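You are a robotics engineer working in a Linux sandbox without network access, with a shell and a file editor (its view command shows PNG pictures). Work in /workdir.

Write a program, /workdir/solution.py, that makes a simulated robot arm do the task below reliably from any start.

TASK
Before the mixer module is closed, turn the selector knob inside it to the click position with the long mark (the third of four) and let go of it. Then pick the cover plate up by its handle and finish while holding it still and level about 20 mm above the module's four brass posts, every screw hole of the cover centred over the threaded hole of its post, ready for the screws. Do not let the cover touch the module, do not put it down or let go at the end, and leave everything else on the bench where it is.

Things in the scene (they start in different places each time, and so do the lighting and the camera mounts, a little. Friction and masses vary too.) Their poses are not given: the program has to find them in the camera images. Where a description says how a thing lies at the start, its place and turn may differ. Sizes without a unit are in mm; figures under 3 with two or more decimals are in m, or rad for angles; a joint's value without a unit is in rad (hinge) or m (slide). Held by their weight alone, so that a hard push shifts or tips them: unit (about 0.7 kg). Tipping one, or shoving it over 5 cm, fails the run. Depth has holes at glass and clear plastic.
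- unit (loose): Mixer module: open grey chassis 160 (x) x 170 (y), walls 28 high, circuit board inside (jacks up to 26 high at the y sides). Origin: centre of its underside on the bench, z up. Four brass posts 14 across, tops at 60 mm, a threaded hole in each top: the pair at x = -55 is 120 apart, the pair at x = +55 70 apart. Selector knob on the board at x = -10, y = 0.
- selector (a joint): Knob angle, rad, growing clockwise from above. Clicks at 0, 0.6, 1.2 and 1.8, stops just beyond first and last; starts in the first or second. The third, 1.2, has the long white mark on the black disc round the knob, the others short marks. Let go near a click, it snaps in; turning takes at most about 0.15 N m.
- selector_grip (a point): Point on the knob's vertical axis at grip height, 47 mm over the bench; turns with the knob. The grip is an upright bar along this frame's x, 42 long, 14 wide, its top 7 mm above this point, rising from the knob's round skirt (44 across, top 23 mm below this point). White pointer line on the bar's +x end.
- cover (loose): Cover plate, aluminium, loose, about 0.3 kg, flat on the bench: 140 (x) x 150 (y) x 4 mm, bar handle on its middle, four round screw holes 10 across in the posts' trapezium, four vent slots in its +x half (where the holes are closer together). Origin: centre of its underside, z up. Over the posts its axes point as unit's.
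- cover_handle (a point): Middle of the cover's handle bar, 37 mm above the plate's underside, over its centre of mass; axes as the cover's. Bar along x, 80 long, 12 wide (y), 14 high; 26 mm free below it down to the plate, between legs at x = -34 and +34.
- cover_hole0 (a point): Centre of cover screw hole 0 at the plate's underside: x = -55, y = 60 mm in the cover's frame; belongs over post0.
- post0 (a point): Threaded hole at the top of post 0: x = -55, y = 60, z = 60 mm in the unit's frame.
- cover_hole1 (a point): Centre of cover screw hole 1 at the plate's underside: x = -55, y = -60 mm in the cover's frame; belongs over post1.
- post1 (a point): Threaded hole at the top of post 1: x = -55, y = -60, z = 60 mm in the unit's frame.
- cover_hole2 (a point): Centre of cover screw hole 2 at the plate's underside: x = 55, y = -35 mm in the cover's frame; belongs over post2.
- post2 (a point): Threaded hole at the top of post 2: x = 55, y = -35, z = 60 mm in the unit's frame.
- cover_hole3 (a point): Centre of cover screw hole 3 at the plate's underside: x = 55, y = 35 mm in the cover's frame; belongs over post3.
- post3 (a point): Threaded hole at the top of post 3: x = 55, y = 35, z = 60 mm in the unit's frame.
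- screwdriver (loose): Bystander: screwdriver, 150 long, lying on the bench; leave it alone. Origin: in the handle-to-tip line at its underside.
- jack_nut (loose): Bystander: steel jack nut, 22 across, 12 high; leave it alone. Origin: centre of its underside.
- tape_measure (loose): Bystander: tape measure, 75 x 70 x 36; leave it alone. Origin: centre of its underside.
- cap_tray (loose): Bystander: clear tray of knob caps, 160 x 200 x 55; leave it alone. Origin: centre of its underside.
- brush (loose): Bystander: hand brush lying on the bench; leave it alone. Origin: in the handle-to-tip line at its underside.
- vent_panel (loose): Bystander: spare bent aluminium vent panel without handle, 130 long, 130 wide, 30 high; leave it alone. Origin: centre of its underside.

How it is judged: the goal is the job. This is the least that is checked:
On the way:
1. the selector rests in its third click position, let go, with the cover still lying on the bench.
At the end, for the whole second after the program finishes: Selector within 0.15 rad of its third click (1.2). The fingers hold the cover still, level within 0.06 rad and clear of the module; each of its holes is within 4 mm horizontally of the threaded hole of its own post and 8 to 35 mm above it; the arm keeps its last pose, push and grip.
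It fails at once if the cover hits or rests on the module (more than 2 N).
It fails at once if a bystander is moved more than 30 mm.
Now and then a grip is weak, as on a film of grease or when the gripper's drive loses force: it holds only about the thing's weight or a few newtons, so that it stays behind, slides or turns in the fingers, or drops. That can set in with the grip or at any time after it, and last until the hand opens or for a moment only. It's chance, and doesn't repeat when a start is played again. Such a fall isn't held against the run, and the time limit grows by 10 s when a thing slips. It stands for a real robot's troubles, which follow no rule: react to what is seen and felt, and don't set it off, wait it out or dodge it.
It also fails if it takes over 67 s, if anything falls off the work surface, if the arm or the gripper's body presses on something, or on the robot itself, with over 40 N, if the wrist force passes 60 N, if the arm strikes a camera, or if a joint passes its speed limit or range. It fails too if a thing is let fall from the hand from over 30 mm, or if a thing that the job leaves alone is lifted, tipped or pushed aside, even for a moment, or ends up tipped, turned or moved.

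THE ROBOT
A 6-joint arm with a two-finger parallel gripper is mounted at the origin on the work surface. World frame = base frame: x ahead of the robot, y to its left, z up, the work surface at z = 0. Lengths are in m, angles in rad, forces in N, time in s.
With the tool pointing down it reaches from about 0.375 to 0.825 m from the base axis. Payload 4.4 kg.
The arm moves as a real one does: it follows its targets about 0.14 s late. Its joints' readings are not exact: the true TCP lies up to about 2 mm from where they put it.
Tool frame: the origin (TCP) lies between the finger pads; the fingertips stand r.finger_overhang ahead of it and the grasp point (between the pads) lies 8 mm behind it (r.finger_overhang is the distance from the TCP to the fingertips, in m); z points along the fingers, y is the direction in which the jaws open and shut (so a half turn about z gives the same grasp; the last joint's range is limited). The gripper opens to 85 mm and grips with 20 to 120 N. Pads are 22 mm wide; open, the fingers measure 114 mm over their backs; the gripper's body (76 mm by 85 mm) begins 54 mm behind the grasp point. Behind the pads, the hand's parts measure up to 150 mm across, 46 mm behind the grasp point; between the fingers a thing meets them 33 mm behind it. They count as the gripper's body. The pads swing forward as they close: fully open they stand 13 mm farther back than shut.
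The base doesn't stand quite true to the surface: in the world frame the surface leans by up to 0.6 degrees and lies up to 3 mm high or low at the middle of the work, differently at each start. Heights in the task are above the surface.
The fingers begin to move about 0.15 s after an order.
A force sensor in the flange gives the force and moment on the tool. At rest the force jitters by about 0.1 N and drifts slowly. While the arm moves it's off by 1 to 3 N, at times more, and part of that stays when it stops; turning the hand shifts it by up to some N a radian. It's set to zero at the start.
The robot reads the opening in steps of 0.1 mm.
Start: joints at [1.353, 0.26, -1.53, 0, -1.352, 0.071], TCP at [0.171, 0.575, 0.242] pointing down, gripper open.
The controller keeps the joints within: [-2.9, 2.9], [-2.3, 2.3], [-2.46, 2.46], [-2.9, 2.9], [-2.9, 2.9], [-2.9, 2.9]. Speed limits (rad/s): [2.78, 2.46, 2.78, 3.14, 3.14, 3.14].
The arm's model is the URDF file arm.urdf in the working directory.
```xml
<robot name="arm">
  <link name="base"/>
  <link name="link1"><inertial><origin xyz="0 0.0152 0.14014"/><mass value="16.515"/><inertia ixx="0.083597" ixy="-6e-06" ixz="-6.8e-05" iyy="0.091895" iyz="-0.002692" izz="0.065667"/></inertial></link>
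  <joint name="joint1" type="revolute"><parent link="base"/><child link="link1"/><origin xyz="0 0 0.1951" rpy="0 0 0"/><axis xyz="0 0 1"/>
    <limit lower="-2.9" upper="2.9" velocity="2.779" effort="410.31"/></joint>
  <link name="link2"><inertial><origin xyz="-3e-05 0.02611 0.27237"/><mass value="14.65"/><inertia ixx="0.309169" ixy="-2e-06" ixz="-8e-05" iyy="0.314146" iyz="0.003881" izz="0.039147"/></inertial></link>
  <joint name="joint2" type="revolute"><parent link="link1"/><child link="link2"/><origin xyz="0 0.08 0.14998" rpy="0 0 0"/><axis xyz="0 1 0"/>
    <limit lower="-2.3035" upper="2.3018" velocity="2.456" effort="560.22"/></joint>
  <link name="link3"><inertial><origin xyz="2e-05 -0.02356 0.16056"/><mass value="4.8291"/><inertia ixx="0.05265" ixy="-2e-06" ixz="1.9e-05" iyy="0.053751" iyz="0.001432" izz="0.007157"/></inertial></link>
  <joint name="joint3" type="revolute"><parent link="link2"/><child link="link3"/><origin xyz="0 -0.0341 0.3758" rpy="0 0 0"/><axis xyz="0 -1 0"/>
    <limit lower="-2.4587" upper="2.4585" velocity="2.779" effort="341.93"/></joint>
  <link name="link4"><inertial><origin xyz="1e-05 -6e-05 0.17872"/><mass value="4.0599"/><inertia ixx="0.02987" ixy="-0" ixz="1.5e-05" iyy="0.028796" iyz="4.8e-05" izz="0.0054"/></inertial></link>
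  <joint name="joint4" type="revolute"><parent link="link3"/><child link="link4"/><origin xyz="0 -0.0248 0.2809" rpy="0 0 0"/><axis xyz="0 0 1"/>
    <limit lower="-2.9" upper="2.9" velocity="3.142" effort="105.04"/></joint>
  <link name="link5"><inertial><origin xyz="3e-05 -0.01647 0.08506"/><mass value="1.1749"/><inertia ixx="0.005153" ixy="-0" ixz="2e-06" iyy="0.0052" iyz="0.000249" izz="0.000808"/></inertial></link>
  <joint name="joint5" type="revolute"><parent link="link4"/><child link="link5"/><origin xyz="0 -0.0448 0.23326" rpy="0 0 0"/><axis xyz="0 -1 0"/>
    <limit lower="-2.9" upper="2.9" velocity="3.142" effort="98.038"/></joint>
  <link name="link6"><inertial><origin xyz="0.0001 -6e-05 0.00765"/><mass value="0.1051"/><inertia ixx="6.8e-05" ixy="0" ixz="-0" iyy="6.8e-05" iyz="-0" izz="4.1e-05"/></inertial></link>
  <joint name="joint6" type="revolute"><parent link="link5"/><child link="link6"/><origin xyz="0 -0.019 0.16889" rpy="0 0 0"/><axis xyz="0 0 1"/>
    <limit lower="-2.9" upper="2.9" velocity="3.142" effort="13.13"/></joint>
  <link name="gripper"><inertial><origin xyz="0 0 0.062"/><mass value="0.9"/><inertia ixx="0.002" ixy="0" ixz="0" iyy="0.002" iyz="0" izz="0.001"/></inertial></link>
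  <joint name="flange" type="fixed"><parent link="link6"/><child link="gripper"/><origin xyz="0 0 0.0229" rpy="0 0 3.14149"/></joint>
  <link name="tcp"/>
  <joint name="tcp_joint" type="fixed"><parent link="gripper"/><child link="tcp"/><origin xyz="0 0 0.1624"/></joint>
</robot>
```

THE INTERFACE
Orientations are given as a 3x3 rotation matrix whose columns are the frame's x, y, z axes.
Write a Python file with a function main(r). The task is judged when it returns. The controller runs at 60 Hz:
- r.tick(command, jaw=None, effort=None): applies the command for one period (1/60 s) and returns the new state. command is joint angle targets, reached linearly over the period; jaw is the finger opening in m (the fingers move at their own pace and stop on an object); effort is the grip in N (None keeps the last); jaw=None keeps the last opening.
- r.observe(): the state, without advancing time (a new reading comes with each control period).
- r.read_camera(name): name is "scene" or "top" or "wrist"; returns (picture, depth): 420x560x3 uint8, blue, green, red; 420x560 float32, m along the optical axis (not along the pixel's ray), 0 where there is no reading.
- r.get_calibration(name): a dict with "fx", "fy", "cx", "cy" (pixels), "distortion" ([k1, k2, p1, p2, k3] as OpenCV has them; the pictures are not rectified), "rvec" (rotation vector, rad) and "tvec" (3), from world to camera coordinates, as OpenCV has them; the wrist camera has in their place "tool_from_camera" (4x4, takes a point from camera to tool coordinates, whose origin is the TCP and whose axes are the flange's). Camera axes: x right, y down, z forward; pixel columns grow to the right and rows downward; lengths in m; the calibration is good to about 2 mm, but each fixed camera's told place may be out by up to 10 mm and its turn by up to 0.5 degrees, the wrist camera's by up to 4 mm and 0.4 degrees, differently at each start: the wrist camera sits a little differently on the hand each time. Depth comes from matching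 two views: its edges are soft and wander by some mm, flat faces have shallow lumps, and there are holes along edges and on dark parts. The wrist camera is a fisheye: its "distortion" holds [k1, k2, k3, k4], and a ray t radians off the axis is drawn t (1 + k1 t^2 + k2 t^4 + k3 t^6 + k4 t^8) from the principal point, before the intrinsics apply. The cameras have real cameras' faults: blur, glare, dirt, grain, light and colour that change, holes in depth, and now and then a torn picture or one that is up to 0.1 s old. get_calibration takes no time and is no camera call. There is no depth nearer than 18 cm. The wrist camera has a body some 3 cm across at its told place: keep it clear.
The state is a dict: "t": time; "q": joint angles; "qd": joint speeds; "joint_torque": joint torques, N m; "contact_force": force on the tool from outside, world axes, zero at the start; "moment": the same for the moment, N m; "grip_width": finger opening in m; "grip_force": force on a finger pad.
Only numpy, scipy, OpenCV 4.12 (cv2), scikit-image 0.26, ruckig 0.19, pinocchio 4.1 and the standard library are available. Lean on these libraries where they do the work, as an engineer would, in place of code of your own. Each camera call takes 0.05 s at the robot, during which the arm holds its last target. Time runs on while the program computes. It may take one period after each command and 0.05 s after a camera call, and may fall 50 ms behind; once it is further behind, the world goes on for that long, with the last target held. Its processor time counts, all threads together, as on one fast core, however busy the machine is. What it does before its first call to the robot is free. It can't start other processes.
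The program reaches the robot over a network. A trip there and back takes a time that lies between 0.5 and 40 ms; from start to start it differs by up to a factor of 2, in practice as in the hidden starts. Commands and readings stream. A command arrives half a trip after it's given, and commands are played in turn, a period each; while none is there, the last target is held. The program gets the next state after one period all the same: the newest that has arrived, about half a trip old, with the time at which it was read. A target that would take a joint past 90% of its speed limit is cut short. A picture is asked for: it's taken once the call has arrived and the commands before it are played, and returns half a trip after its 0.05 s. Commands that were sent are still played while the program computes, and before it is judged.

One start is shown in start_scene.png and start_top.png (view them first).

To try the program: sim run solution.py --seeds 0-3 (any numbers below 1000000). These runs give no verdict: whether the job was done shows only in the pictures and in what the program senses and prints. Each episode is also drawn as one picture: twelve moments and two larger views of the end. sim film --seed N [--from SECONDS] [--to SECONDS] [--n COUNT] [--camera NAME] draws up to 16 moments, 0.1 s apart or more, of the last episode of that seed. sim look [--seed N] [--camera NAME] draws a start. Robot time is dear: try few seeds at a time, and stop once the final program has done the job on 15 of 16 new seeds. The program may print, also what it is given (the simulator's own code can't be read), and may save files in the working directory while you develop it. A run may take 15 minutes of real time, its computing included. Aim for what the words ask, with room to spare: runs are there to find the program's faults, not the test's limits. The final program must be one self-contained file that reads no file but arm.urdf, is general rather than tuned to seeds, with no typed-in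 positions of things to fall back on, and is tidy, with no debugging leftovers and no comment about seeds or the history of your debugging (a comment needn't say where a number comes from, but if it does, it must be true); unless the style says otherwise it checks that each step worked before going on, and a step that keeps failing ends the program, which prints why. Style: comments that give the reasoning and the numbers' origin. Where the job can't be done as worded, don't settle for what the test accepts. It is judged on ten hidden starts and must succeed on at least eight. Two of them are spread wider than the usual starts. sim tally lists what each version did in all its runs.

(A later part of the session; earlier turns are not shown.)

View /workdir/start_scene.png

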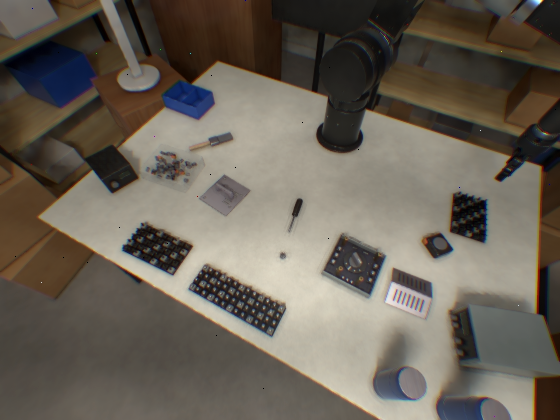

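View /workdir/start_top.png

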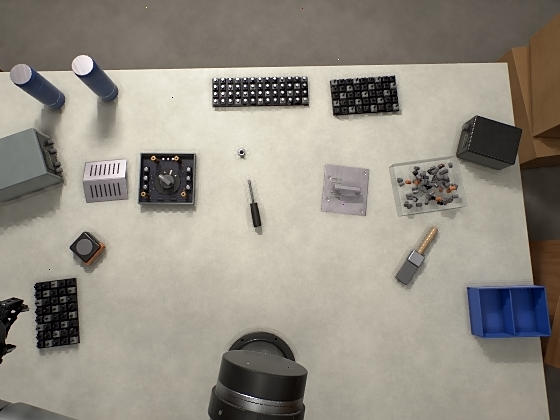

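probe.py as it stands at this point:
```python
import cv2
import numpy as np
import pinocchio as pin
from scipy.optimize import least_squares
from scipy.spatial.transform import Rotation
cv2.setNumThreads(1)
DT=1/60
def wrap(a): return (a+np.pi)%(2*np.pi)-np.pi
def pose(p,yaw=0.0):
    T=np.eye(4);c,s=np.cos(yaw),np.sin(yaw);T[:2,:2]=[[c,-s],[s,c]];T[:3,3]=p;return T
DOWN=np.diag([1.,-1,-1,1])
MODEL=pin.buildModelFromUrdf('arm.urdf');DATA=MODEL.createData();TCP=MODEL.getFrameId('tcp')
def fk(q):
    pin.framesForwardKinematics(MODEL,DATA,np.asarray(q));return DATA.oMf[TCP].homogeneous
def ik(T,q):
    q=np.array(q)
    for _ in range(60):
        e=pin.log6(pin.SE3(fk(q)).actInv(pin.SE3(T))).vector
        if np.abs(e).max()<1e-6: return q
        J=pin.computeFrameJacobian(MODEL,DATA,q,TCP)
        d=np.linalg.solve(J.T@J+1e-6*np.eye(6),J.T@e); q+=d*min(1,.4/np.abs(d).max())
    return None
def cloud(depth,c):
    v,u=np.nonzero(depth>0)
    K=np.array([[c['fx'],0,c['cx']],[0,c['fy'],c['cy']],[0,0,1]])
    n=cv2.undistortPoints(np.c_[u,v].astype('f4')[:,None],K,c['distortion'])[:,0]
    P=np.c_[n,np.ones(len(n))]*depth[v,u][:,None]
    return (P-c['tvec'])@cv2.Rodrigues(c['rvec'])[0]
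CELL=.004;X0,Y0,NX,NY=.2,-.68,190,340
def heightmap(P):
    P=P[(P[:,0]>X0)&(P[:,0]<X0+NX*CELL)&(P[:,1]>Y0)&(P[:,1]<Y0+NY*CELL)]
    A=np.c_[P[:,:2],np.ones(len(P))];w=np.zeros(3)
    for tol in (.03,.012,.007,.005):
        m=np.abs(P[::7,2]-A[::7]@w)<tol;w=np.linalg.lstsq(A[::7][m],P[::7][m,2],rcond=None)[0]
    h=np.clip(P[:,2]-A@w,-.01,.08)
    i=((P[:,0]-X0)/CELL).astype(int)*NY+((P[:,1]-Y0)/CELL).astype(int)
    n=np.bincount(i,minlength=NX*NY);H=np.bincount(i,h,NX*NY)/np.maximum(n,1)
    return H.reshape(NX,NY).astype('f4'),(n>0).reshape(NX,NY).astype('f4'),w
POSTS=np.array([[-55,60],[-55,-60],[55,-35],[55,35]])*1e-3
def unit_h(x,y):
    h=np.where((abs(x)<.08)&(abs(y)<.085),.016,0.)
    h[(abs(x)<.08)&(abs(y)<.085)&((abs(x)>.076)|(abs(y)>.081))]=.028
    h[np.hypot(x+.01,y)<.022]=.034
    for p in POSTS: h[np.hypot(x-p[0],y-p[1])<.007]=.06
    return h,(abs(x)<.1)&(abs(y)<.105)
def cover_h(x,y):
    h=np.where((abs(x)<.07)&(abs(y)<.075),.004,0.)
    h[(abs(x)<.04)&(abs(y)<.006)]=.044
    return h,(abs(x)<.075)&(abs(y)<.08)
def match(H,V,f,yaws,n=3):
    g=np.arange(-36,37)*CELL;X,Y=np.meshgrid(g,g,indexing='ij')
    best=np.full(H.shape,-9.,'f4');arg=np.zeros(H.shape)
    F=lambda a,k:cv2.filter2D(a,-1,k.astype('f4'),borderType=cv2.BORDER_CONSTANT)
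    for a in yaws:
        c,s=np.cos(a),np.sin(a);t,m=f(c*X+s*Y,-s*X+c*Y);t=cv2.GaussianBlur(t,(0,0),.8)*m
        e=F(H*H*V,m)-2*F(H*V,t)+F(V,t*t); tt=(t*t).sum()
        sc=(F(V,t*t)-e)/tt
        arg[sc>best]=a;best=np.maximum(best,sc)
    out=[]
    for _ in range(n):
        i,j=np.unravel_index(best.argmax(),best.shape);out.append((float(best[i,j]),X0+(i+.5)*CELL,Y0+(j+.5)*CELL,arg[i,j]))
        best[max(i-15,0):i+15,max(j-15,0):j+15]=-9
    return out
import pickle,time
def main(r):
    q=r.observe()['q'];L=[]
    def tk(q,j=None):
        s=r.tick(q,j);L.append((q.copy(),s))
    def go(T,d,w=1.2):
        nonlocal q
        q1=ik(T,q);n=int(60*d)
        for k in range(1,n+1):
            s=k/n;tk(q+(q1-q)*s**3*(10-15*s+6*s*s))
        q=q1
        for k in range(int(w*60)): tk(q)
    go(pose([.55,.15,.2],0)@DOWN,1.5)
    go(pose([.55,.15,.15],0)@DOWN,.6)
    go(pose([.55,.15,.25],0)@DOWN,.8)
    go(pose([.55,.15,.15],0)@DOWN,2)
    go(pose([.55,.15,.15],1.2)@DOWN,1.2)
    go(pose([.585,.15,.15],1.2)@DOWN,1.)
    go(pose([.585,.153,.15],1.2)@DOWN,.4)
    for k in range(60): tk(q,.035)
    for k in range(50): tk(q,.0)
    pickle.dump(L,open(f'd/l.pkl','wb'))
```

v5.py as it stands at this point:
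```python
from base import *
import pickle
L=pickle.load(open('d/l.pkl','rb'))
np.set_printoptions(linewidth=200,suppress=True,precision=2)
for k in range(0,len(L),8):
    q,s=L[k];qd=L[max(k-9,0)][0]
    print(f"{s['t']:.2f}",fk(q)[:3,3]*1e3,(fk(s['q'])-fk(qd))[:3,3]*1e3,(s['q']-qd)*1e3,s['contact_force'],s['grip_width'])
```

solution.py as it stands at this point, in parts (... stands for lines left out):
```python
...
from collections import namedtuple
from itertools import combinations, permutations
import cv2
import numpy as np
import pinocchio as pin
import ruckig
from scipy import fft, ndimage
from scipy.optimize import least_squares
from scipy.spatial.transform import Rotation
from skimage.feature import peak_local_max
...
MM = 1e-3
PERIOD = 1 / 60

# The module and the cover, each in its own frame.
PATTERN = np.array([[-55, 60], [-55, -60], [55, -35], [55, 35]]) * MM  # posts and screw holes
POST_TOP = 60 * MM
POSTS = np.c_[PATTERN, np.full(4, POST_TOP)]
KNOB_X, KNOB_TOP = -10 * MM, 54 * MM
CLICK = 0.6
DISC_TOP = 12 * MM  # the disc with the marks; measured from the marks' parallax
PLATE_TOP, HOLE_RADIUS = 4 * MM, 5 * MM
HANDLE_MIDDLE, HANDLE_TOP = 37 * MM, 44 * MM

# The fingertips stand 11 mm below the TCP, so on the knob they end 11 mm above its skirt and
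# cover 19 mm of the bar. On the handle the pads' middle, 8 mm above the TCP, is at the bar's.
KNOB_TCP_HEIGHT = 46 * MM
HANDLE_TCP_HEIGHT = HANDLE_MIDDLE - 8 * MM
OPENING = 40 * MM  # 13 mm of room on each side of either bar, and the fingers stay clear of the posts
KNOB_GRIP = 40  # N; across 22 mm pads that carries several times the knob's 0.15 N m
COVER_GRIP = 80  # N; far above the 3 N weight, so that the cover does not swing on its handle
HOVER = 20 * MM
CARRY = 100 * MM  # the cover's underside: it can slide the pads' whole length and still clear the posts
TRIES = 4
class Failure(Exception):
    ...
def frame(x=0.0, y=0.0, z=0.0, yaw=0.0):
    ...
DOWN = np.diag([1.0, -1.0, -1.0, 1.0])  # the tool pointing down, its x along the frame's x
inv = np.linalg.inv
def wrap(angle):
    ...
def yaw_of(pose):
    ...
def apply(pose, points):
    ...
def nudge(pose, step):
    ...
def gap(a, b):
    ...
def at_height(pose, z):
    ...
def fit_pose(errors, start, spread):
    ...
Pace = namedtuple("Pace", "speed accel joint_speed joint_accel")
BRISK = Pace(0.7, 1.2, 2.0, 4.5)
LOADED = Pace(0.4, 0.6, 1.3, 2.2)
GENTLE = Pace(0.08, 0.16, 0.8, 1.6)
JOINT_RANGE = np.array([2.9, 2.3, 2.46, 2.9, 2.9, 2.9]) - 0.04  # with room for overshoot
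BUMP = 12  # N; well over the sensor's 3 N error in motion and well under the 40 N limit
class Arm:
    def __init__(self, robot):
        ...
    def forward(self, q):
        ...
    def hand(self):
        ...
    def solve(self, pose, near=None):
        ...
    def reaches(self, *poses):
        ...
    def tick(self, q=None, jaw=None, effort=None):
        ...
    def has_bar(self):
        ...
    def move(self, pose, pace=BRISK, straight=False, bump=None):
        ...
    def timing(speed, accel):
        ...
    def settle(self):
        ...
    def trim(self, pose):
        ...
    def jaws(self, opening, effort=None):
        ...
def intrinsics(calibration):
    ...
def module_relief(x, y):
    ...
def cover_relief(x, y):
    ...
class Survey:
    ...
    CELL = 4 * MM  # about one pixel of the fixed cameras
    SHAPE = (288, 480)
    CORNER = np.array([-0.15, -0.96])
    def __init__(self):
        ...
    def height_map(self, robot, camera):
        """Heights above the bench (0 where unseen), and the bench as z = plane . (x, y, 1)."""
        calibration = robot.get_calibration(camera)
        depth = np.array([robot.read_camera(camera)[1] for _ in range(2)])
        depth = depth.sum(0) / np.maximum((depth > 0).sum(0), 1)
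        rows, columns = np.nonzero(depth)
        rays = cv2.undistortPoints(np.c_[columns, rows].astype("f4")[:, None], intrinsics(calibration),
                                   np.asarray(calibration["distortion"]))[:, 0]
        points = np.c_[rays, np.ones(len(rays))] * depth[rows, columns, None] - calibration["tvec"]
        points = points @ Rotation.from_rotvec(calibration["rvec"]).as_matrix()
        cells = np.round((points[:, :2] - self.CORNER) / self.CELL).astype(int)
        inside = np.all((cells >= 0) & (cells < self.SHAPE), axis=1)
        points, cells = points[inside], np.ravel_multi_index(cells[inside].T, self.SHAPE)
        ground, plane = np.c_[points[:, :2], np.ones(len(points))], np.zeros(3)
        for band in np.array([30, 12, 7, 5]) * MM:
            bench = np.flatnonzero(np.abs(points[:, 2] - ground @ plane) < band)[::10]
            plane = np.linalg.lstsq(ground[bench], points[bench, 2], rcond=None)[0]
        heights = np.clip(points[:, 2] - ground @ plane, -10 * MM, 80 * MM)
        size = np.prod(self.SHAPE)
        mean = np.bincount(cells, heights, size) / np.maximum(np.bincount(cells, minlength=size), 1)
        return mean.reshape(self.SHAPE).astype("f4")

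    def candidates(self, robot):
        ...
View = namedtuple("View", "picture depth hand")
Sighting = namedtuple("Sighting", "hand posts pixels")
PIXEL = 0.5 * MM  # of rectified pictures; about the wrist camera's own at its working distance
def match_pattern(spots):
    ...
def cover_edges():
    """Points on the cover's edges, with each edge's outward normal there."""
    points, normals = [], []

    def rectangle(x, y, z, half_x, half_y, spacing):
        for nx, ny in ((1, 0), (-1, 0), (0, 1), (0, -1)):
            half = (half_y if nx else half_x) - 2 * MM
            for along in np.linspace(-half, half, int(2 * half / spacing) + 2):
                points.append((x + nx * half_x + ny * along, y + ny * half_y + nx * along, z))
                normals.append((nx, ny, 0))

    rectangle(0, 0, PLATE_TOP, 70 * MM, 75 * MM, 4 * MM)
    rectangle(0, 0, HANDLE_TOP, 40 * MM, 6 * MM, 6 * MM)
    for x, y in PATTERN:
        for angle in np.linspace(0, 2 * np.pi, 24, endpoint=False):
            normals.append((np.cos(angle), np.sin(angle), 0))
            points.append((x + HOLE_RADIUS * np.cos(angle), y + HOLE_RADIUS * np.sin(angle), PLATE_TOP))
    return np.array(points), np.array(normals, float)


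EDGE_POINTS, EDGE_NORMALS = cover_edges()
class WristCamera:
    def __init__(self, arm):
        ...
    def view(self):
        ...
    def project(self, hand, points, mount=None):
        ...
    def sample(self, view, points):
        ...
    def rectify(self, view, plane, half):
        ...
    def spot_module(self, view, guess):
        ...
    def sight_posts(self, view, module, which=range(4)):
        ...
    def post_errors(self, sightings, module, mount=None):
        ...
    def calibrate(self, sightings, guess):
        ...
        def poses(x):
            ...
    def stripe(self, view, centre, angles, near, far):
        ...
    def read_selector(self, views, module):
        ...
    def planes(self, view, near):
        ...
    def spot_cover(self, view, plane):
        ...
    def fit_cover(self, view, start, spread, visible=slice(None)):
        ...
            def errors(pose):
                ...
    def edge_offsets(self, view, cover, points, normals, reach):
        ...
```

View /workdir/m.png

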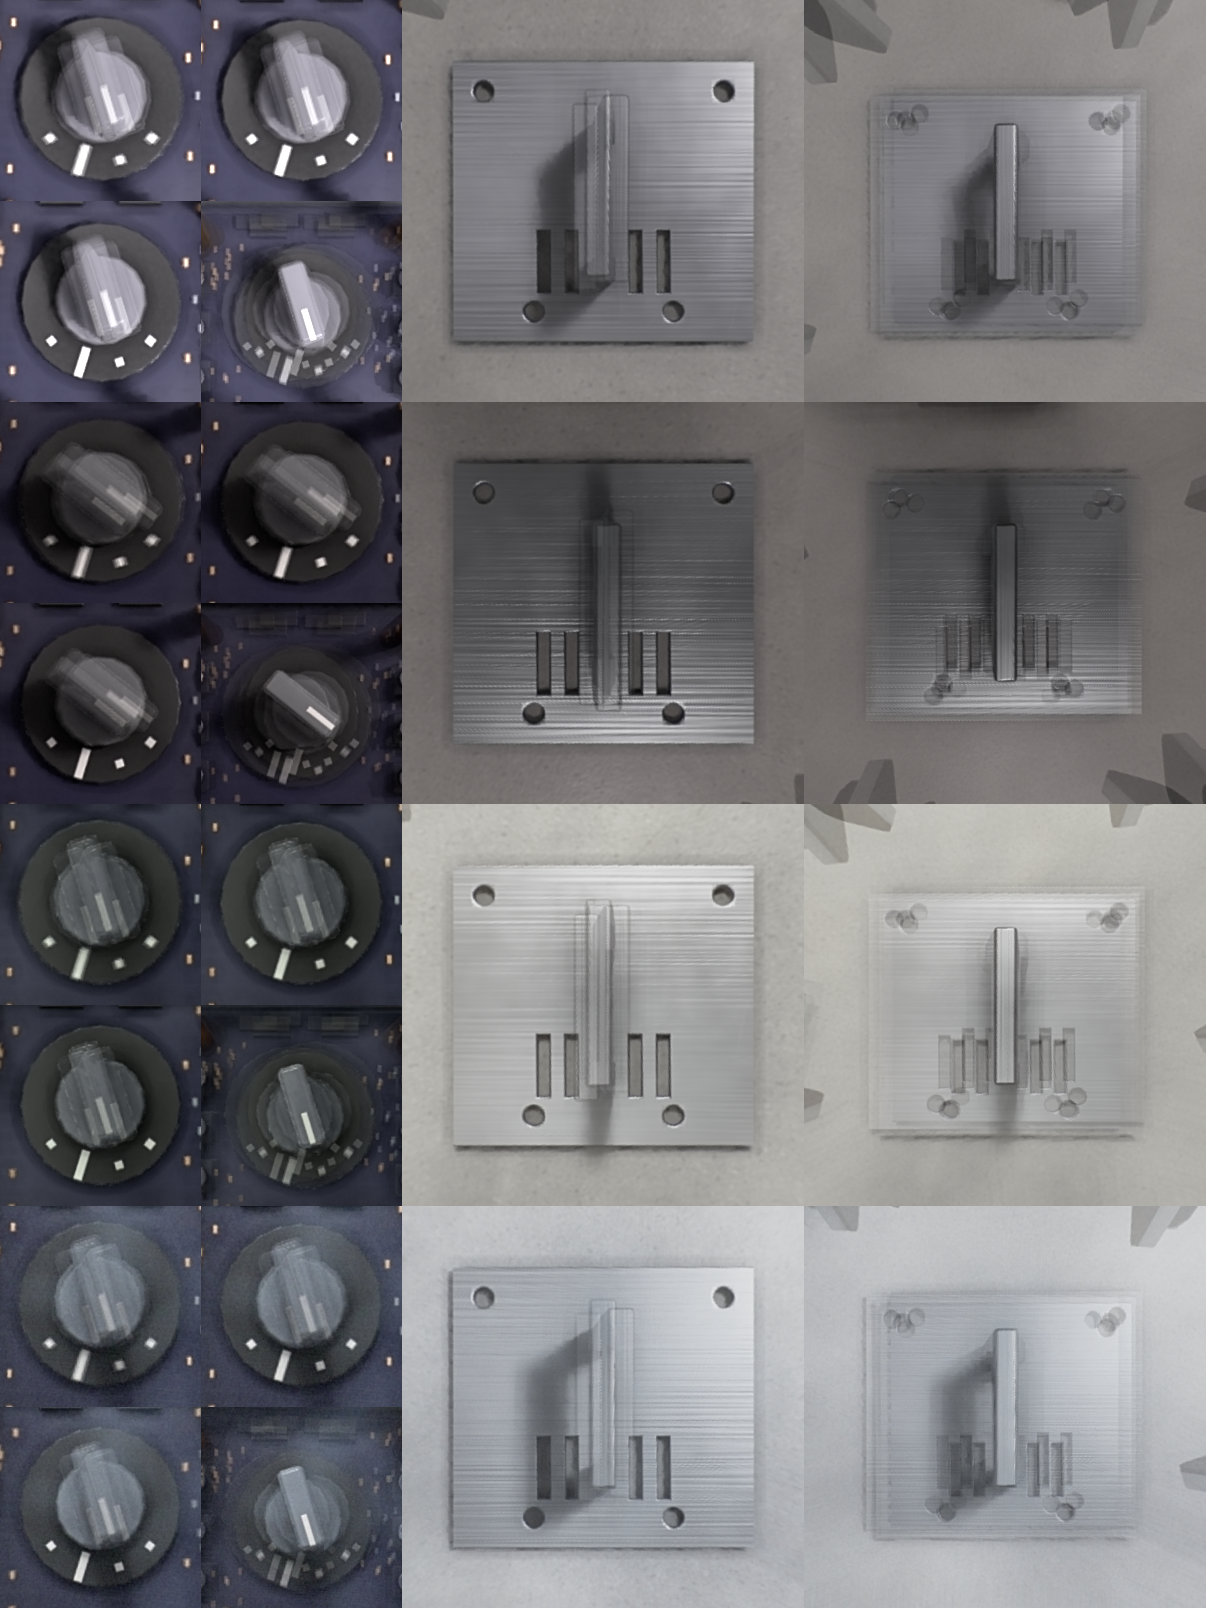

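```bash
cd /workdir; python3 - <<'E'
s=open('solution.py').read()
s=s.replace("DISC_TOP = 12 * MM","DISC_TOP = 16 * MM")
s=s.replace("""    rectangle(0, 0, HANDLE_TOP, 40 * MM, 6 * MM, 6 * MM)
""","""    rectangle(0, 0, HANDLE_TOP - MM / 2, 39.5 * MM, 5.5 * MM, 8 * MM)  # the middle of its 1 mm chamfer
    for y in (-30 * MM, 30 * MM):  # the outer vent slots, measured; the handle often hides the inner ones
        rectangle(30 * MM, y, PLATE_TOP, 16 * MM, 3.5 * MM, 4 * MM)
""")
s=s.replace('''        """Heights above the bench (0 where unseen), and the bench as z = plane . (x, y, 1)."""''','''        """Heights above the plane fitted to the bench; 0 where unseen."""''')
s+='''
GRASP = frame(z=HANDLE_TCP_HEIGHT) @ DOWN  # the tool in the cover's frame
KNOB_GRASP = frame(KNOB_X, 0, KNOB_TCP_HEIGHT)


class Job:
    def __init__(self, robot, survey):
        self.robot, self.survey = robot, survey
        self.arm = Arm(robot)
        self.camera = WristCamera(self.arm)
        self.module = None

    def say(self, text):
        print(f"{self.arm.state['t']:5.1f} s  {text}")

    def run(self):
        candidates = self.survey.candidates(self.robot)
        self.arm.tick(jaw=OPENING)
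        self.set_selector(self.find_module(candidates["module"]))
        guesses = candidates["cover"]
        for _ in range(TRIES):
            cover = self.find_cover(guesses)
            if self.bring_cover(cover):
                return
            guesses = [self.arm.forward(self.arm.last_held_at), cover]
        raise Failure("the cover keeps slipping")

    def look_at(self, place, yaw, height):
        """Rest with the TCP `height` over the bench and 40 mm short of the place: the slanted
        camera then sees the whole thing ahead of the fingers. Near the edge of the arm's reach,
        the nearest pose that serves is taken."""
        for back, rise in ((0.04, 0), (0.01, 0.02), (0.08, 0.02), (0.01, 0.08)):
            pose = frame(*place[:2, 3], height + rise, yaw) @ frame(-back) @ DOWN
            if self.arm.reaches(pose):
                self.arm.move(pose)
                self.arm.settle()
                return True
        return False

    def sight_module(self, guess):
        """Pictures from where the hand is, each with at least three posts; (views, sightings, rough pose)."""
        views, sightings, rough = [], [], None
        for _ in range(4):
            view = self.camera.view()
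            rough = self.camera.spot_module(view, guess) if rough is None else rough
            if rough is not None:
                sighting = self.camera.sight_posts(view, rough)
                if len(sighting.posts) >= 3:
                    views.append(view)
                    sightings.append(sighting)
            if len(views) == 2:
                break
        return views, sightings, rough

    def find_module(self, guesses):
        """Measure the module and the camera's mount; returns the views that showed the posts."""
        for guess in guesses:
            views, sightings, stations = [], [], 0
            for turn in (0, -0.8, 0.8, -0.4, 0.4):
                if not self.look_at(guess, yaw_of(guess) + turn, 0.15):
                    continue
                new_views, new_sightings, rough = self.sight_module(guess)
                if new_views:
                    views, sightings, guess, stations = views + new_views, sightings + new_sightings, rough, stations + 1
                elif not views and turn != 0:
                    break
                if stations == 3:
                    self.module = self.camera.calibrate(sightings, guess)
                    misfit = np.median(np.abs(self.camera.post_errors(sightings, self.module))) / 2
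                    self.say(f"module at {self.module[:3, 3].round(4)}, posts fit to {misfit:.2f} px")
                    if misfit < 1:
                        return views
        raise Failure("the module's posts were not found")

    def remeasure_module(self):
        """Look again with the hand turned as it will be at the end, since turning the knob may
        have moved the module. Returns the views."""
        for turn in (0, 0.4, -0.4):
            if self.look_at(self.module, yaw_of(self.module) + turn, 0.15):
                views, sightings, _ = self.sight_module(self.module)
                if views:  # it still stands on the same bench, so height and lean are held
                    self.module = fit_pose(lambda pose: self.camera.post_errors(sightings, pose),
                                           self.module, [0.02, 0.02, 0.0005, 0.002, 0.002, 0.2])
                    return views
        raise Failure("the module's posts were not found again")

    def set_selector(self, views):
        for attempt in range(TRIES + 1):
            reading = self.camera.read_selector(views, self.module)
            if reading is not None:
                pointer, mark = reading
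                self.say(f"selector reads {2 * CLICK + wrap(mark - pointer):.2f} rad")
                if abs(wrap(mark - pointer)) < 0.1:
                    return
                if attempt < TRIES:
                    self.turn_knob(pointer, mark)
            views = self.remeasure_module()
        raise Failure("the selector is not seen at its long mark")

    def turn_knob(self, pointer, mark):
        arm = self.arm
        for flip in (0, np.pi):
            start, end = (self.module @ KNOB_GRASP @ frame(yaw=angle + flip) @ DOWN for angle in (pointer, mark))
            if arm.reaches(start, end) and abs(arm.solve(start)[5] - arm.solve(end)[5]) < np.pi:
                break
        arm.move(frame(z=0.04) @ start)  # the fingertips are then 15 mm above the posts
        if arm.move(start, GENTLE, straight=True, bump=BUMP):
            arm.trim(start)
            arm.jaws(0, KNOB_GRIP)
            if arm.has_bar():
                offset = arm.forward(arm.target) @ inv(start)  # keep the trim
                arm.move(offset @ end, GENTLE, straight=True, bump=2 * BUMP)
                arm.settle()
            else:
                self.say("the fingers missed the knob")
            arm.jaws(OPENING)
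        else:
            self.say("bumped on the way down to the knob")
        arm.move(frame(z=0.05) @ arm.forward(arm.target), LOADED, straight=True)

    def measure_cover(self, guess):
        """The lying cover's pose from where the hand is, or None."""
        for _ in range(2):
            view = self.camera.view()
            for plane in self.camera.planes(view, guess[:2, 3]):
                rough = self.camera.spot_cover(view, plane)
                if rough is not None:
                    cover, support = self.camera.fit_cover(view, rough, [0.005, 0.005, 0.005, 0.002, 0.002, 0.05])
                    self.say(f"cover at {cover[:3, 3].round(4)}, {support:.0%} of its edges seen")
                    if support > 0.5:
                        return cover
        return None

    def find_cover(self, guesses):
        """Try the guesses, then look from higher up, then ask the fixed cameras again."""
        for height in (0.13, 0.22, None):
            if height is None:
                self.arm.move(self.parked)
                self.arm.settle()
                guesses, height = self.survey.candidates(self.robot)["cover"], 0.17
            for guess in guesses[:3]:
                over_module = gap(guess, self.module)[0] < 0.15
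                outward = np.arctan2(guess[1, 3], guess[0, 3])
                if self.look_at(guess, outward, height + over_module * 0.04):
                    cover = self.measure_cover(guess)
                    if cover is not None:
                        return cover
        raise Failure("the cover was not found")

    def measure_held(self, held, view=None):
        """The cover in the tool's frame, starting from where it was; None if it is not there.
        The hand hides the rear half. Pads hold the bar's sides, so it can only slide along them
        and pitch."""
        visible = apply(held, EDGE_POINTS)[:, 0] > 5 * MM
        view = view or self.camera.view()
        fits = []
        for sunk in np.array([0, 6, 12, 18]) * MM:
            start = view.hand @ frame(z=sunk) @ held
            cover, support = self.camera.fit_cover(view, start, [0.004, 0.002, 0.004, 0.005, 0.03, 0.01], visible)
            fits.append((support, inv(view.hand) @ cover))
            if support > 0.6:
                break
        support, held = max(fits, key=lambda fit: fit[0])
        self.say(f"held {np.r_[held[:3,3]*1e3, pin.log3((GRASP@held)[:3,:3])*1e3].round(1)} {support:.2f} {self.arm.state['grip_force']:.0f} N {self.arm.state['grip_width']:.4f} {self.arm.state['contact_force'].round(1)}")
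        return held if support > 0.45 else None

    def bring_cover(self, cover):
        arm = self.arm
        goal = self.module @ frame(z=POST_TOP + HOVER)
        for flip in (0, np.pi):
            grasp = frame(yaw=flip) @ GRASP
            if arm.reaches(cover @ grasp, goal @ grasp):
                break
        arm.move(frame(z=0.045) @ cover @ grasp)
        arm.move(cover @ grasp, GENTLE, straight=True, bump=BUMP)
        arm.trim(cover @ grasp)
        arm.jaws(0, COVER_GRIP)
        held = inv(grasp)
        self.measure_held(held)
        arm.move(frame(z=0.015) @ cover @ grasp, GENTLE, straight=True)
        arm.settle()
        self.measure_held(held)
        arm.move(at_height(cover, CARRY) @ grasp, LOADED, straight=True)
        arm.settle()
        held = self.measure_held(held)
        arm.move(frame(z=CARRY - POST_TOP - HOVER) @ goal @ inv(held) @ frame(-0.04), LOADED)
        arm.settle()
        view = self.camera.view()
        held = self.measure_held(held, view)
        s = self.camera.sight_posts(view, self.module)
        self.say(f"{s.posts} {self.camera.post_errors([s], self.module)/2 if s.posts else 0}")
        arm.move(goal @ inv(held), GENTLE, straight=True)
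        arm.trim(goal @ inv(held))
        held = self.measure_held(held)
        self.say(f"{(apply(inv(self.module) @ arm.hand() @ held, np.c_[PATTERN, np.zeros(4)]) - POSTS).round(4).tolist()}")
        return True


def main(r):
    try:
        Job(r, SURVEY).run()
    except Failure as failure:
        print(f"Giving up: {failure}.")
'''
s=s.replace("def main(r):\n    try:\n        Job(r, SURVEY).run()","def main(r):\n    survey = Survey()  # before the first call to the robot, when computing is free\n    try:\n        Job(r, survey).run()")
open('solution.py','w').write(s)
E
cat > wrap.txt <<'E'

_main=main
def main(r):
    import pickle,time
    log=dict(ticks=[],frames=[],cal={})
    class Rec:
        def tick(s,q,jaw=None,effort=None):
            st=r.tick(q,jaw,effort);log['ticks'].append((np.array(q),jaw,st));return st
        def observe(s): return r.observe()
        def get_calibration(s,n):
            log['cal'][n]=r.get_calibration(n);return log['cal'][n]
        def read_camera(s,n):
            st=r.observe();f=r.read_camera(n);log['frames'].append((n,f,st,len(log['ticks'])));return f
    try: _main(Rec())
    finally:
        name=f"d/r_{time.time():.3f}.pkl";print('LOG',name);pickle.dump(log,open(name,'wb'))
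E
cat > dev.sh <<'E'
cat solution.py wrap.txt > dev.py; sim run dev.py --seeds $1 | tee -a runs.log
E
sh dev.sh 0-2
```

```text
seed 0: ran (12.83 s, 0.15 s of it while the program computed)
  peaks (forces smoothed over 0.04 s; joint_speed as a share of its limit): {'wrist_N': 1.42, 'joint_speed': 0.63}
  printed:
      8.1 s  module at [0.5103 0.3054 0.0038], posts fit to 0.08 px
    Giving up: the selector is not seen at its long mark.
    LOG d/r_1799215277.569.pkl
seed 1: ran (30.19 s, 0.22 s of it while the program computed)
  peaks (forces smoothed over 0.04 s; joint_speed as a share of its limit): {'wrist_N': 24.65, 'joint_speed': 0.63}
  printed:
      6.9 s  module at [ 6.072e-01 -2.180e-01 -1.000e-04], posts fit to 0.05 px
      6.9 s  selector reads 0.59 rad
     14.4 s  selector reads 1.19 rad
     16.9 s  cover at [ 4.650e-01  3.276e-01 -3.000e-04], 82% of its edges seen
     21.0 s  held [  0.5  -0.3  28.6   0.6 -19.9  -4.7] 0.80 81 N 0.0106 [-4.2 10.8 24.4]
     22.1 s  held [  0.   -0.1  29.1  -3.3 -13.7  -0.7] 0.80 78 N 0.0106 [-5.4  7.8 -3.4]
     23.7 s  held [ -0.   -0.4  29.4  -7.9 -11.7   0. ] 0.75 78 N 0.0106 [-5.1  7.9 -2.9]
     27.3 s  held [  0.2  -0.1  29.1   0.5 -11.7   2.3] 0.93 78 N 0.0106 [-3.8 -0.4 -3.3]
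     27.3 s  [2, 3] [-0.12833799 -0.24065311 -0.32167794 -0.03759068]
     28.8 s  held [  0.5  -0.1  29.1   4.7 -13.8   1. ] 0.90 78 N 0.0106 [-4.2 -0.8 -3. ]
     28.9 s  [[0.0003, -0.0, 0.0203], [0.0001, -0.0, 0.0199], [0.0001, -0.0002, 0.0202], [0.0002, -0.0002, 0.0205]]
    LOG d/r_1799215291.243.pkl
seed 2: ran (27.52 s, 0.19 s of it while the program computed)
  peaks (forces smoothed over 0.04 s; joint_speed as a share of its limit): {'wrist_N': 23.85, 'joint_speed': 0.63}
  printed:
      6.1 s  module at [5.200e-01 1.712e-01 2.000e-04], posts fit to 0.05 px
      6.1 s  selector reads 0.60 rad
     13.8 s  selector reads 1.19 rad
     16.0 s  cover at [ 0.5232 -0.1971 -0.0032], 70% of its edges seen
     19.6 s  held [ 0.3 -0.2 29.1 -3.3 -3.7 -0.8] 0.88 81 N 0.0106 [-3.1  2.6 24.1]
     20.8 s  held [ 0.5 -0.2 28.8 -0.6  2.8 -4.2] 0.88 78 N 0.0106 [-2.6  1.7 -3.5]
     22.4 s  held [ 0.6 -0.1 29.4 -1.9 -6.3 -0.2] 0.74 78 N 0.0106 [-2.5  1.5 -2.9]
     24.6 s  held [  0.4  -0.3  29.3  -9.3 -10.6  -0.3] 0.90 78 N 0.0106 [-2.1 -1.2 -3. ]
     24.6 s  [2, 3] [ 0.01438461  0.18735174 -0.02575143  0.20972432]
     26.2 s  held [  0.5  -0.3  29.3 -11.6 -12.5   1.8] 0.89 78 N 0.0106 [-2.5 -0.9 -2.9]
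     26.2 s  [[0.0, 0.0001, 0.0202], [0.0003, 0.0001, 0.0204], [0.0002, 0.0003, 0.0207], [0.0001, 0.0003, 0.0206]]
    LOG d/r_1799215292.685.pkl
seed 0 drawn, picture: /workdir/pics/film_12_0.png
seed 1 drawn, picture: /workdir/pics/film_12_1.png
seed 2 drawn, picture: /workdir/pics/film_12_2.png
3 run
```

```bash
cd /workdir; cat > v6.py <<'E'
import pickle,sys,cv2,numpy as np
L=pickle.load(open(sys.argv[1],'rb'));F=[f for f in L['frames'] if f[0]=='wrist']
idx=eval(sys.argv[2]);im=[]
for i in idx:
    a=F[i][1][0].copy();cv2.putText(a,f"{i} t={F[i][2]['t']:.1f}",(5,20),0,.6,(0,255,0),1);im.append(a)
while len(im)%3: im.append(im[0]*0)
cv2.imwrite(sys.argv[3] if len(sys.argv)>3 else 'm.png',np.vstack([np.hstack(im[i:i+3]) for i in range(0,len(im),3)]))
E
cat > v7.py <<'E'
from solution import *
import pickle,sys
np.set_printoptions(linewidth=200,suppress=True,precision=2)
L=pickle.load(open(sys.argv[1],'rb'))
class R:
    def observe(s): return L['ticks'][0][2]
a=Arm(R())
for q,j,s in L['ticks'][::int(sys.argv[4])]:
    if float(sys.argv[2])<s['t']<float(sys.argv[3]): T=a.forward(s['q']);print(f"{s['t']:.2f}",T[:3,3]*1e3,f"{yaw_of(T):.3f}",s['contact_force'],s['moment'],f"{s['grip_width']*1e3:.1f} {s['grip_force']:.1f}",j)
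E
python3 v6.py d/r_1799215277.569.pkl '[0,2,4]' m1.png; python3 v6.py d/r_1799215291.243.pkl 'range(-6,0)'; python3 v7.py d/r_1799215291.243.pkl 8 14 8;python3 v7.py d/r_1799215291.243.pkl 19.5 22 4
```

View /workdir/m.png

View /workdir/m1.png

```text
8.03 [ 598.36 -224.66   86.88] 0.677 [-2.47 -0.78  0.36] [ 0.01  0.   -0.01] 40.0 0.0 None
8.16 [ 597.57 -223.04   85.27] 0.677 [-2.08 -0.73  0.22] [0.01 0.01 0.01] 40.0 0.0 None
8.29 [ 598.11 -222.45   84.41] 0.678 [-2.75 -0.83  0.71] [ 0.  0. -0.] 40.0 0.0 None
8.43 [ 599.51 -222.59   83.19] 0.678 [-2.75 -0.99  0.5 ] [-0.    0.01  0.01] 40.0 0.0 None
8.56 [ 599.99 -222.64   77.25] 0.679 [-2.63 -0.74  0.64] [ 0.   -0.01  0.01] 40.0 0.0 None
8.69 [ 598.63 -222.22   65.63] 0.679 [-2.58 -0.89 -0.02] [ 0.    0.01 -0.  ] 40.0 0.0 None
8.82 [ 597.05 -221.75   54.24] 0.679 [-2.53 -1.29  0.07] [0.   0.01 0.  ] 40.0 0.0 None
8.96 [ 596.93 -221.26   47.82] 0.678 [-2.85 -0.65 -0.18] [-0.01  0.01  0.01] 40.0 0.0 None
9.09 [ 597.74 -221.5    46.22] 0.678 [-2.46 -0.91  0.04] [-0.01  0.    0.  ] 40.0 0.0 None
9.22 [ 598.2  -221.63   46.19] 0.678 [-2.32 -0.85  0.37] [-0.  0. -0.] 40.0 0.0 None
9.36 [ 598.26 -221.65   46.16] 0.678 [-2.57 -0.92  0.28] [-0. -0.  0.] 40.0 0.0 None
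9.49 [ 598.21 -221.63   46.12] 0.678 [-2.56 -0.73  0.29] [0. 0. 0.] 40.0 0.0 0
9.62 [ 598.18 -221.63   46.1 ] 0.678 [-2.47 -0.91  0.33] [0.   0.01 0.  ] 31.7 0.0 0
9.76 [ 598.27 -221.65   46.19] 0.678 [-5.83  0.4  13.61] [ 0.38  0.61 -0.05] 13.0 42.2 0
9.89 [ 598.27 -221.66   46.18] 0.678 [-4.82  0.23 13.94] [ 0.29  0.52 -0.06] 13.0 42.3 None
10.03 [ 598.29 -221.65   46.18] 0.677 [-4.75  0.69 14.61] [ 0.37  0.47 -0.05] 13.0 42.4 None
10.16 [ 598.28 -221.67   46.19] 0.665 [-4.45 -0.09 14.33] [0.25 0.44 0.02] 13.0 42.3 None
10.29 [ 598.3  -221.67   46.2 ] 0.629 [-3.43 -1.2  12.93] [-0.01  0.33  0.11] 13.0 42.2 None
10.43 [ 598.3  -221.68   46.2 ] 0.565 [-3.64 -1.84 12.1 ] [-0.19  0.2   0.11] 13.0 42.0 None
10.56 [ 598.31 -221.7    46.2 ] 0.475 [-3.29 -3.94 10.8 ] [-0.55 -0.02  0.07] 13.0 41.9 None
10.69 [ 598.32 -221.7    46.2 ] 0.372 [-2.52 -3.87 12.93] [-0.54 -0.23  0.01] 13.0 42.1 None
10.82 [ 598.31 -221.71   46.2 ] 0.269 [-3.65 -3.24 11.42] [-0.67 -0.17 -0.01] 13.0 41.9 None
10.96 [ 598.32 -221.7    46.21] 0.180 [-3.95 -3.28 11.26] [-0.61 -0.08 -0.06] 13.0 41.9 None
11.09 [ 598.32 -221.72   46.21] 0.117 [-4.18 -3.66 12.39] [-0.6  -0.12 -0.1 ] 13.0 42.1 None
11.22 [ 598.31 -221.71   46.19] 0.082 [-4.53 -3.38 12.44] [-0.6  -0.11 -0.08] 13.0 42.1 None
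11.36 [ 598.32 -221.71   46.21] 0.071 [-4.05 -3.67 12.41] [-0.67 -0.11 -0.03] 13.0 42.1 None
11.49 [ 598.32 -221.71   46.2 ] 0.068 [-4.07 -3.88 12.13] [-0.69 -0.12 -0.02] 13.0 42.1 None
11.62 [ 598.32 -221.71   46.2 ] 0.068 [-4.09 -3.9  12.1 ] [-0.71 -0.12 -0.02] 13.0 42.1 0.04
11.76 [ 598.26 -221.66   46.13] 0.068 [-4.71 -0.47  0.62] [-0.02  0.01 -0.01] 19.0 0.0 0.04
11.89 [ 598.23 -221.64   46.1 ] 0.068 [-4.99 -0.33  0.05] [-0.01  0.03 -0.03] 38.6 0.0 0.04
12.03 [ 598.23 -221.64   46.1 ] 0.068 [-5.05 -0.39 -0.05] [ 0.01  0.03 -0.04] 40.0 0.0 0.04
12.16 [ 598.24 -221.65   46.11] 0.068 [-5.02 -0.23  0.12] [-0.01  0.02 -0.03] 40.0 0.0 None
12.29 [ 598.22 -221.64   46.1 ] 0.068 [-4.96 -0.26  0.1 ] [ 0.01  0.02 -0.02] 40.0 0.0 None
12.43 [ 594.   -220.38   50.46] 0.068 [-5.22 -0.26 -0.38] [ 0.    0.02 -0.02] 40.0 0.0 None
12.56 [ 592.02 -219.78   67.24] 0.068 [-5.22  0.01 -0.49] [ 0.    0.05 -0.02] 40.0 0.0 None
12.69 [ 597.7  -221.47   90.45] 0.068 [-5.54  0.    0.97] [-0.    0.03 -0.02] 40.0 0.0 None
12.82 [ 601.16 -222.49  100.98] 0.068 [-5.04  0.03  0.53] [ 0.   -0.   -0.02] 40.0 0.0 None
12.96 [ 600.29 -222.23  100.6 ] 0.068 [-4.91  0.05  0.05] [ 0.01  0.02 -0.01] 40.0 0.0 None
13.09 [ 599.09 -221.88   98.6 ] 0.068 [-4.84  0.33 -0.26] [ 0.01  0.01 -0.01] 40.0 0.0 None
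13.22 [ 596.54 -221.12   99.94] 0.111 [-3.98 -0.33 -0.69] [-0.01 -0.01 -0.02] 40.0 0.0 None
13.36 [ 589.73 -222.2   112.32] 0.200 [-3.93 -0.16 -0.92] [ 0.01  0.   -0.01] 40.0 0.0 None
13.49 [ 580.81 -226.01  133.81] 0.294 [-5.21 -0.95 -0.03] [-0.02  0.05 -0.02] 40.0 0.0 None
13.62 [ 576.79 -228.79  150.7 ] 0.346 [-3.88 -0.65  0.5 ] [-0.01  0.04  0.  ] 40.0 0.0 None
13.76 [ 574.61 -229.81  153.13] 0.360 [-3.63 -0.37 -0.11] [-0.01  0.02  0.  ] 40.0 0.0 None
13.89 [ 571.97 -230.6   151.41] 0.360 [-3.75 -0.62 -0.38] [-0.01  0.02  0.  ] 40.0 0.0 None
19.57 [467.53 329.26  63.72] -1.911 [-5.35  7.48  0.37] [ 0.03  0.02 -0.14] 40.0 0.0 None
19.63 [468.22 329.83  59.89] -1.911 [-5.58  7.53  0.47] [ 0.03  0.03 -0.14] 40.0 0.0 None
19.70 [468.83 330.33  55.53] -1.912 [-5.69  7.22  0.98] [ 0.04  0.01 -0.15] 40.0 0.0 None
19.77 [468.58 330.12  50.26] -1.912 [-4.81  7.37  0.26] [ 0.04  0.02 -0.15] 40.0 0.0 None
19.83 [467.4  329.19  44.44] -1.912 [-4.79  7.56  0.25] [ 0.04  0.03 -0.15] 40.0 0.0 None
19.90 [466.05 328.09  39.02] -1.912 [-5.32  7.85  0.  ] [ 0.02  0.03 -0.14] 40.0 0.0 None
19.97 [465.13 327.34  34.73] -1.912 [-5.19  7.91  0.13] [ 0.03  0.03 -0.15] 40.0 0.0 None
20.03 [464.83 327.11  31.81] -1.912 [-5.56  7.58  0.15] [ 0.03  0.02 -0.15] 40.0 0.0 None
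20.10 [464.96 327.21  30.09] -1.912 [-5.49  7.81 -0.22] [ 0.03  0.02 -0.15] 40.0 0.0 None
20.17 [465.27 327.45  29.29] -1.912 [-5.38  7.86  0.09] [ 0.03  0.02 -0.15] 40.0 0.0 None
20.23 [465.52 327.66  29.09] -1.912 [-5.34  7.88  0.16] [ 0.04  0.02 -0.16] 40.0 0.0 None
20.30 [465.62 327.74  29.05] -1.912 [-5.48  7.64 -0.01] [ 0.04  0.02 -0.15] 40.0 0.0 None
20.37 [465.6  327.71  28.97] -1.912 [-5.35  7.48  0.18] [ 0.04  0.01 -0.15] 40.0 0.0 None
20.43 [465.54 327.67  28.91] -1.912 [-5.37  7.7   0.01] [ 0.03  0.02 -0.13] 40.0 0.0 None
20.50 [465.49 327.63  28.86] -1.912 [-5.31  7.63  0.13] [ 0.03  0.03 -0.15] 40.0 0.0 None
20.57 [465.45 327.61  28.84] -1.912 [-5.3   7.47  0.16] [ 0.03  0.02 -0.14] 40.0 0.0 0
20.63 [465.44 327.59  28.83] -1.912 [-5.23  7.53  0.22] [ 0.04  0.02 -0.15] 40.0 0.0 0
20.70 [465.44 327.59  28.82] -1.912 [-5.25  7.6   0.13] [ 0.03  0.01 -0.15] 34.1 0.0 0
20.77 [465.43 327.59  28.82] -1.912 [-5.19  7.46  0.26] [ 0.02  0.03 -0.15] 24.2 0.0 0
20.83 [465.43 327.58  28.81] -1.912 [-5.31  7.28  0.13] [ 0.03  0.01 -0.14] 14.2 0.0 0
20.90 [465.56 327.71  28.97] -1.912 [-3.93 10.25 23.18] [ 0.56 -0.16 -0.18] 10.6 80.6 0
20.97 [465.56 327.71  28.96] -1.912 [-4.23 10.84 24.41] [ 0.61 -0.09 -0.19] 10.6 80.7 0
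21.08 [465.57 327.7   28.97] -1.912 [-4.45 10.87 24.41] [ 0.61 -0.1  -0.17] 10.6 80.7 None
21.15 [465.57 327.71  28.97] -1.912 [-4.39 10.72 24.23] [ 0.61 -0.11 -0.17] 10.6 80.7 None
21.22 [465.56 327.69  28.96] -1.912 [-4.27 10.76 24.59] [ 0.61 -0.11 -0.18] 10.6 80.7 None
21.28 [465.57 327.7   28.97] -1.912 [-4.31 10.71 24.47] [ 0.61 -0.1  -0.17] 10.6 80.7 None
21.35 [465.57 327.71  28.97] -1.912 [-4.44 10.84 24.35] [ 0.61 -0.11 -0.18] 10.6 80.7 None
21.42 [465.54 327.68  29.02] -1.912 [-3.75  8.94  8.  ] [ 0.28 -0.21 -0.16] 10.6 78.5 None
21.48 [465.51 327.67  29.59] -1.912 [-4.78  8.33 -3.43] [ 0.11 -0.06 -0.15] 10.6 77.9 None
21.55 [464.16 326.6   31.14] -1.911 [-5.47  7.8  -3.37] [ 0.    0.04 -0.14] 10.6 77.9 None
21.62 [463.64 326.19  33.83] -1.911 [-5.65  7.5  -3.45] [ 0.03  0.03 -0.15] 10.6 77.9 None
21.68 [463.77 326.32  37.15] -1.911 [-5.12  7.58 -2.94] [ 0.03  0.01 -0.15] 10.6 77.9 None
21.75 [464.15 326.64  40.29] -1.911 [-5.22  7.52 -3.03] [ 0.05  0.02 -0.14] 10.6 77.9 None
21.82 [464.52 326.93  42.51] -1.911 [-4.97  7.93 -2.65] [ 0.06  0.01 -0.15] 10.6 77.9 None
21.88 [464.59 327.01  43.48] -1.911 [-5.27  7.89 -2.91] [ 0.05  0.02 -0.15] 10.6 77.9 None
21.95 [464.43 326.86  43.53] -1.911 [-5.31  7.73 -3.33] [ 0.02  0.01 -0.15] 10.6 77.9 None
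```

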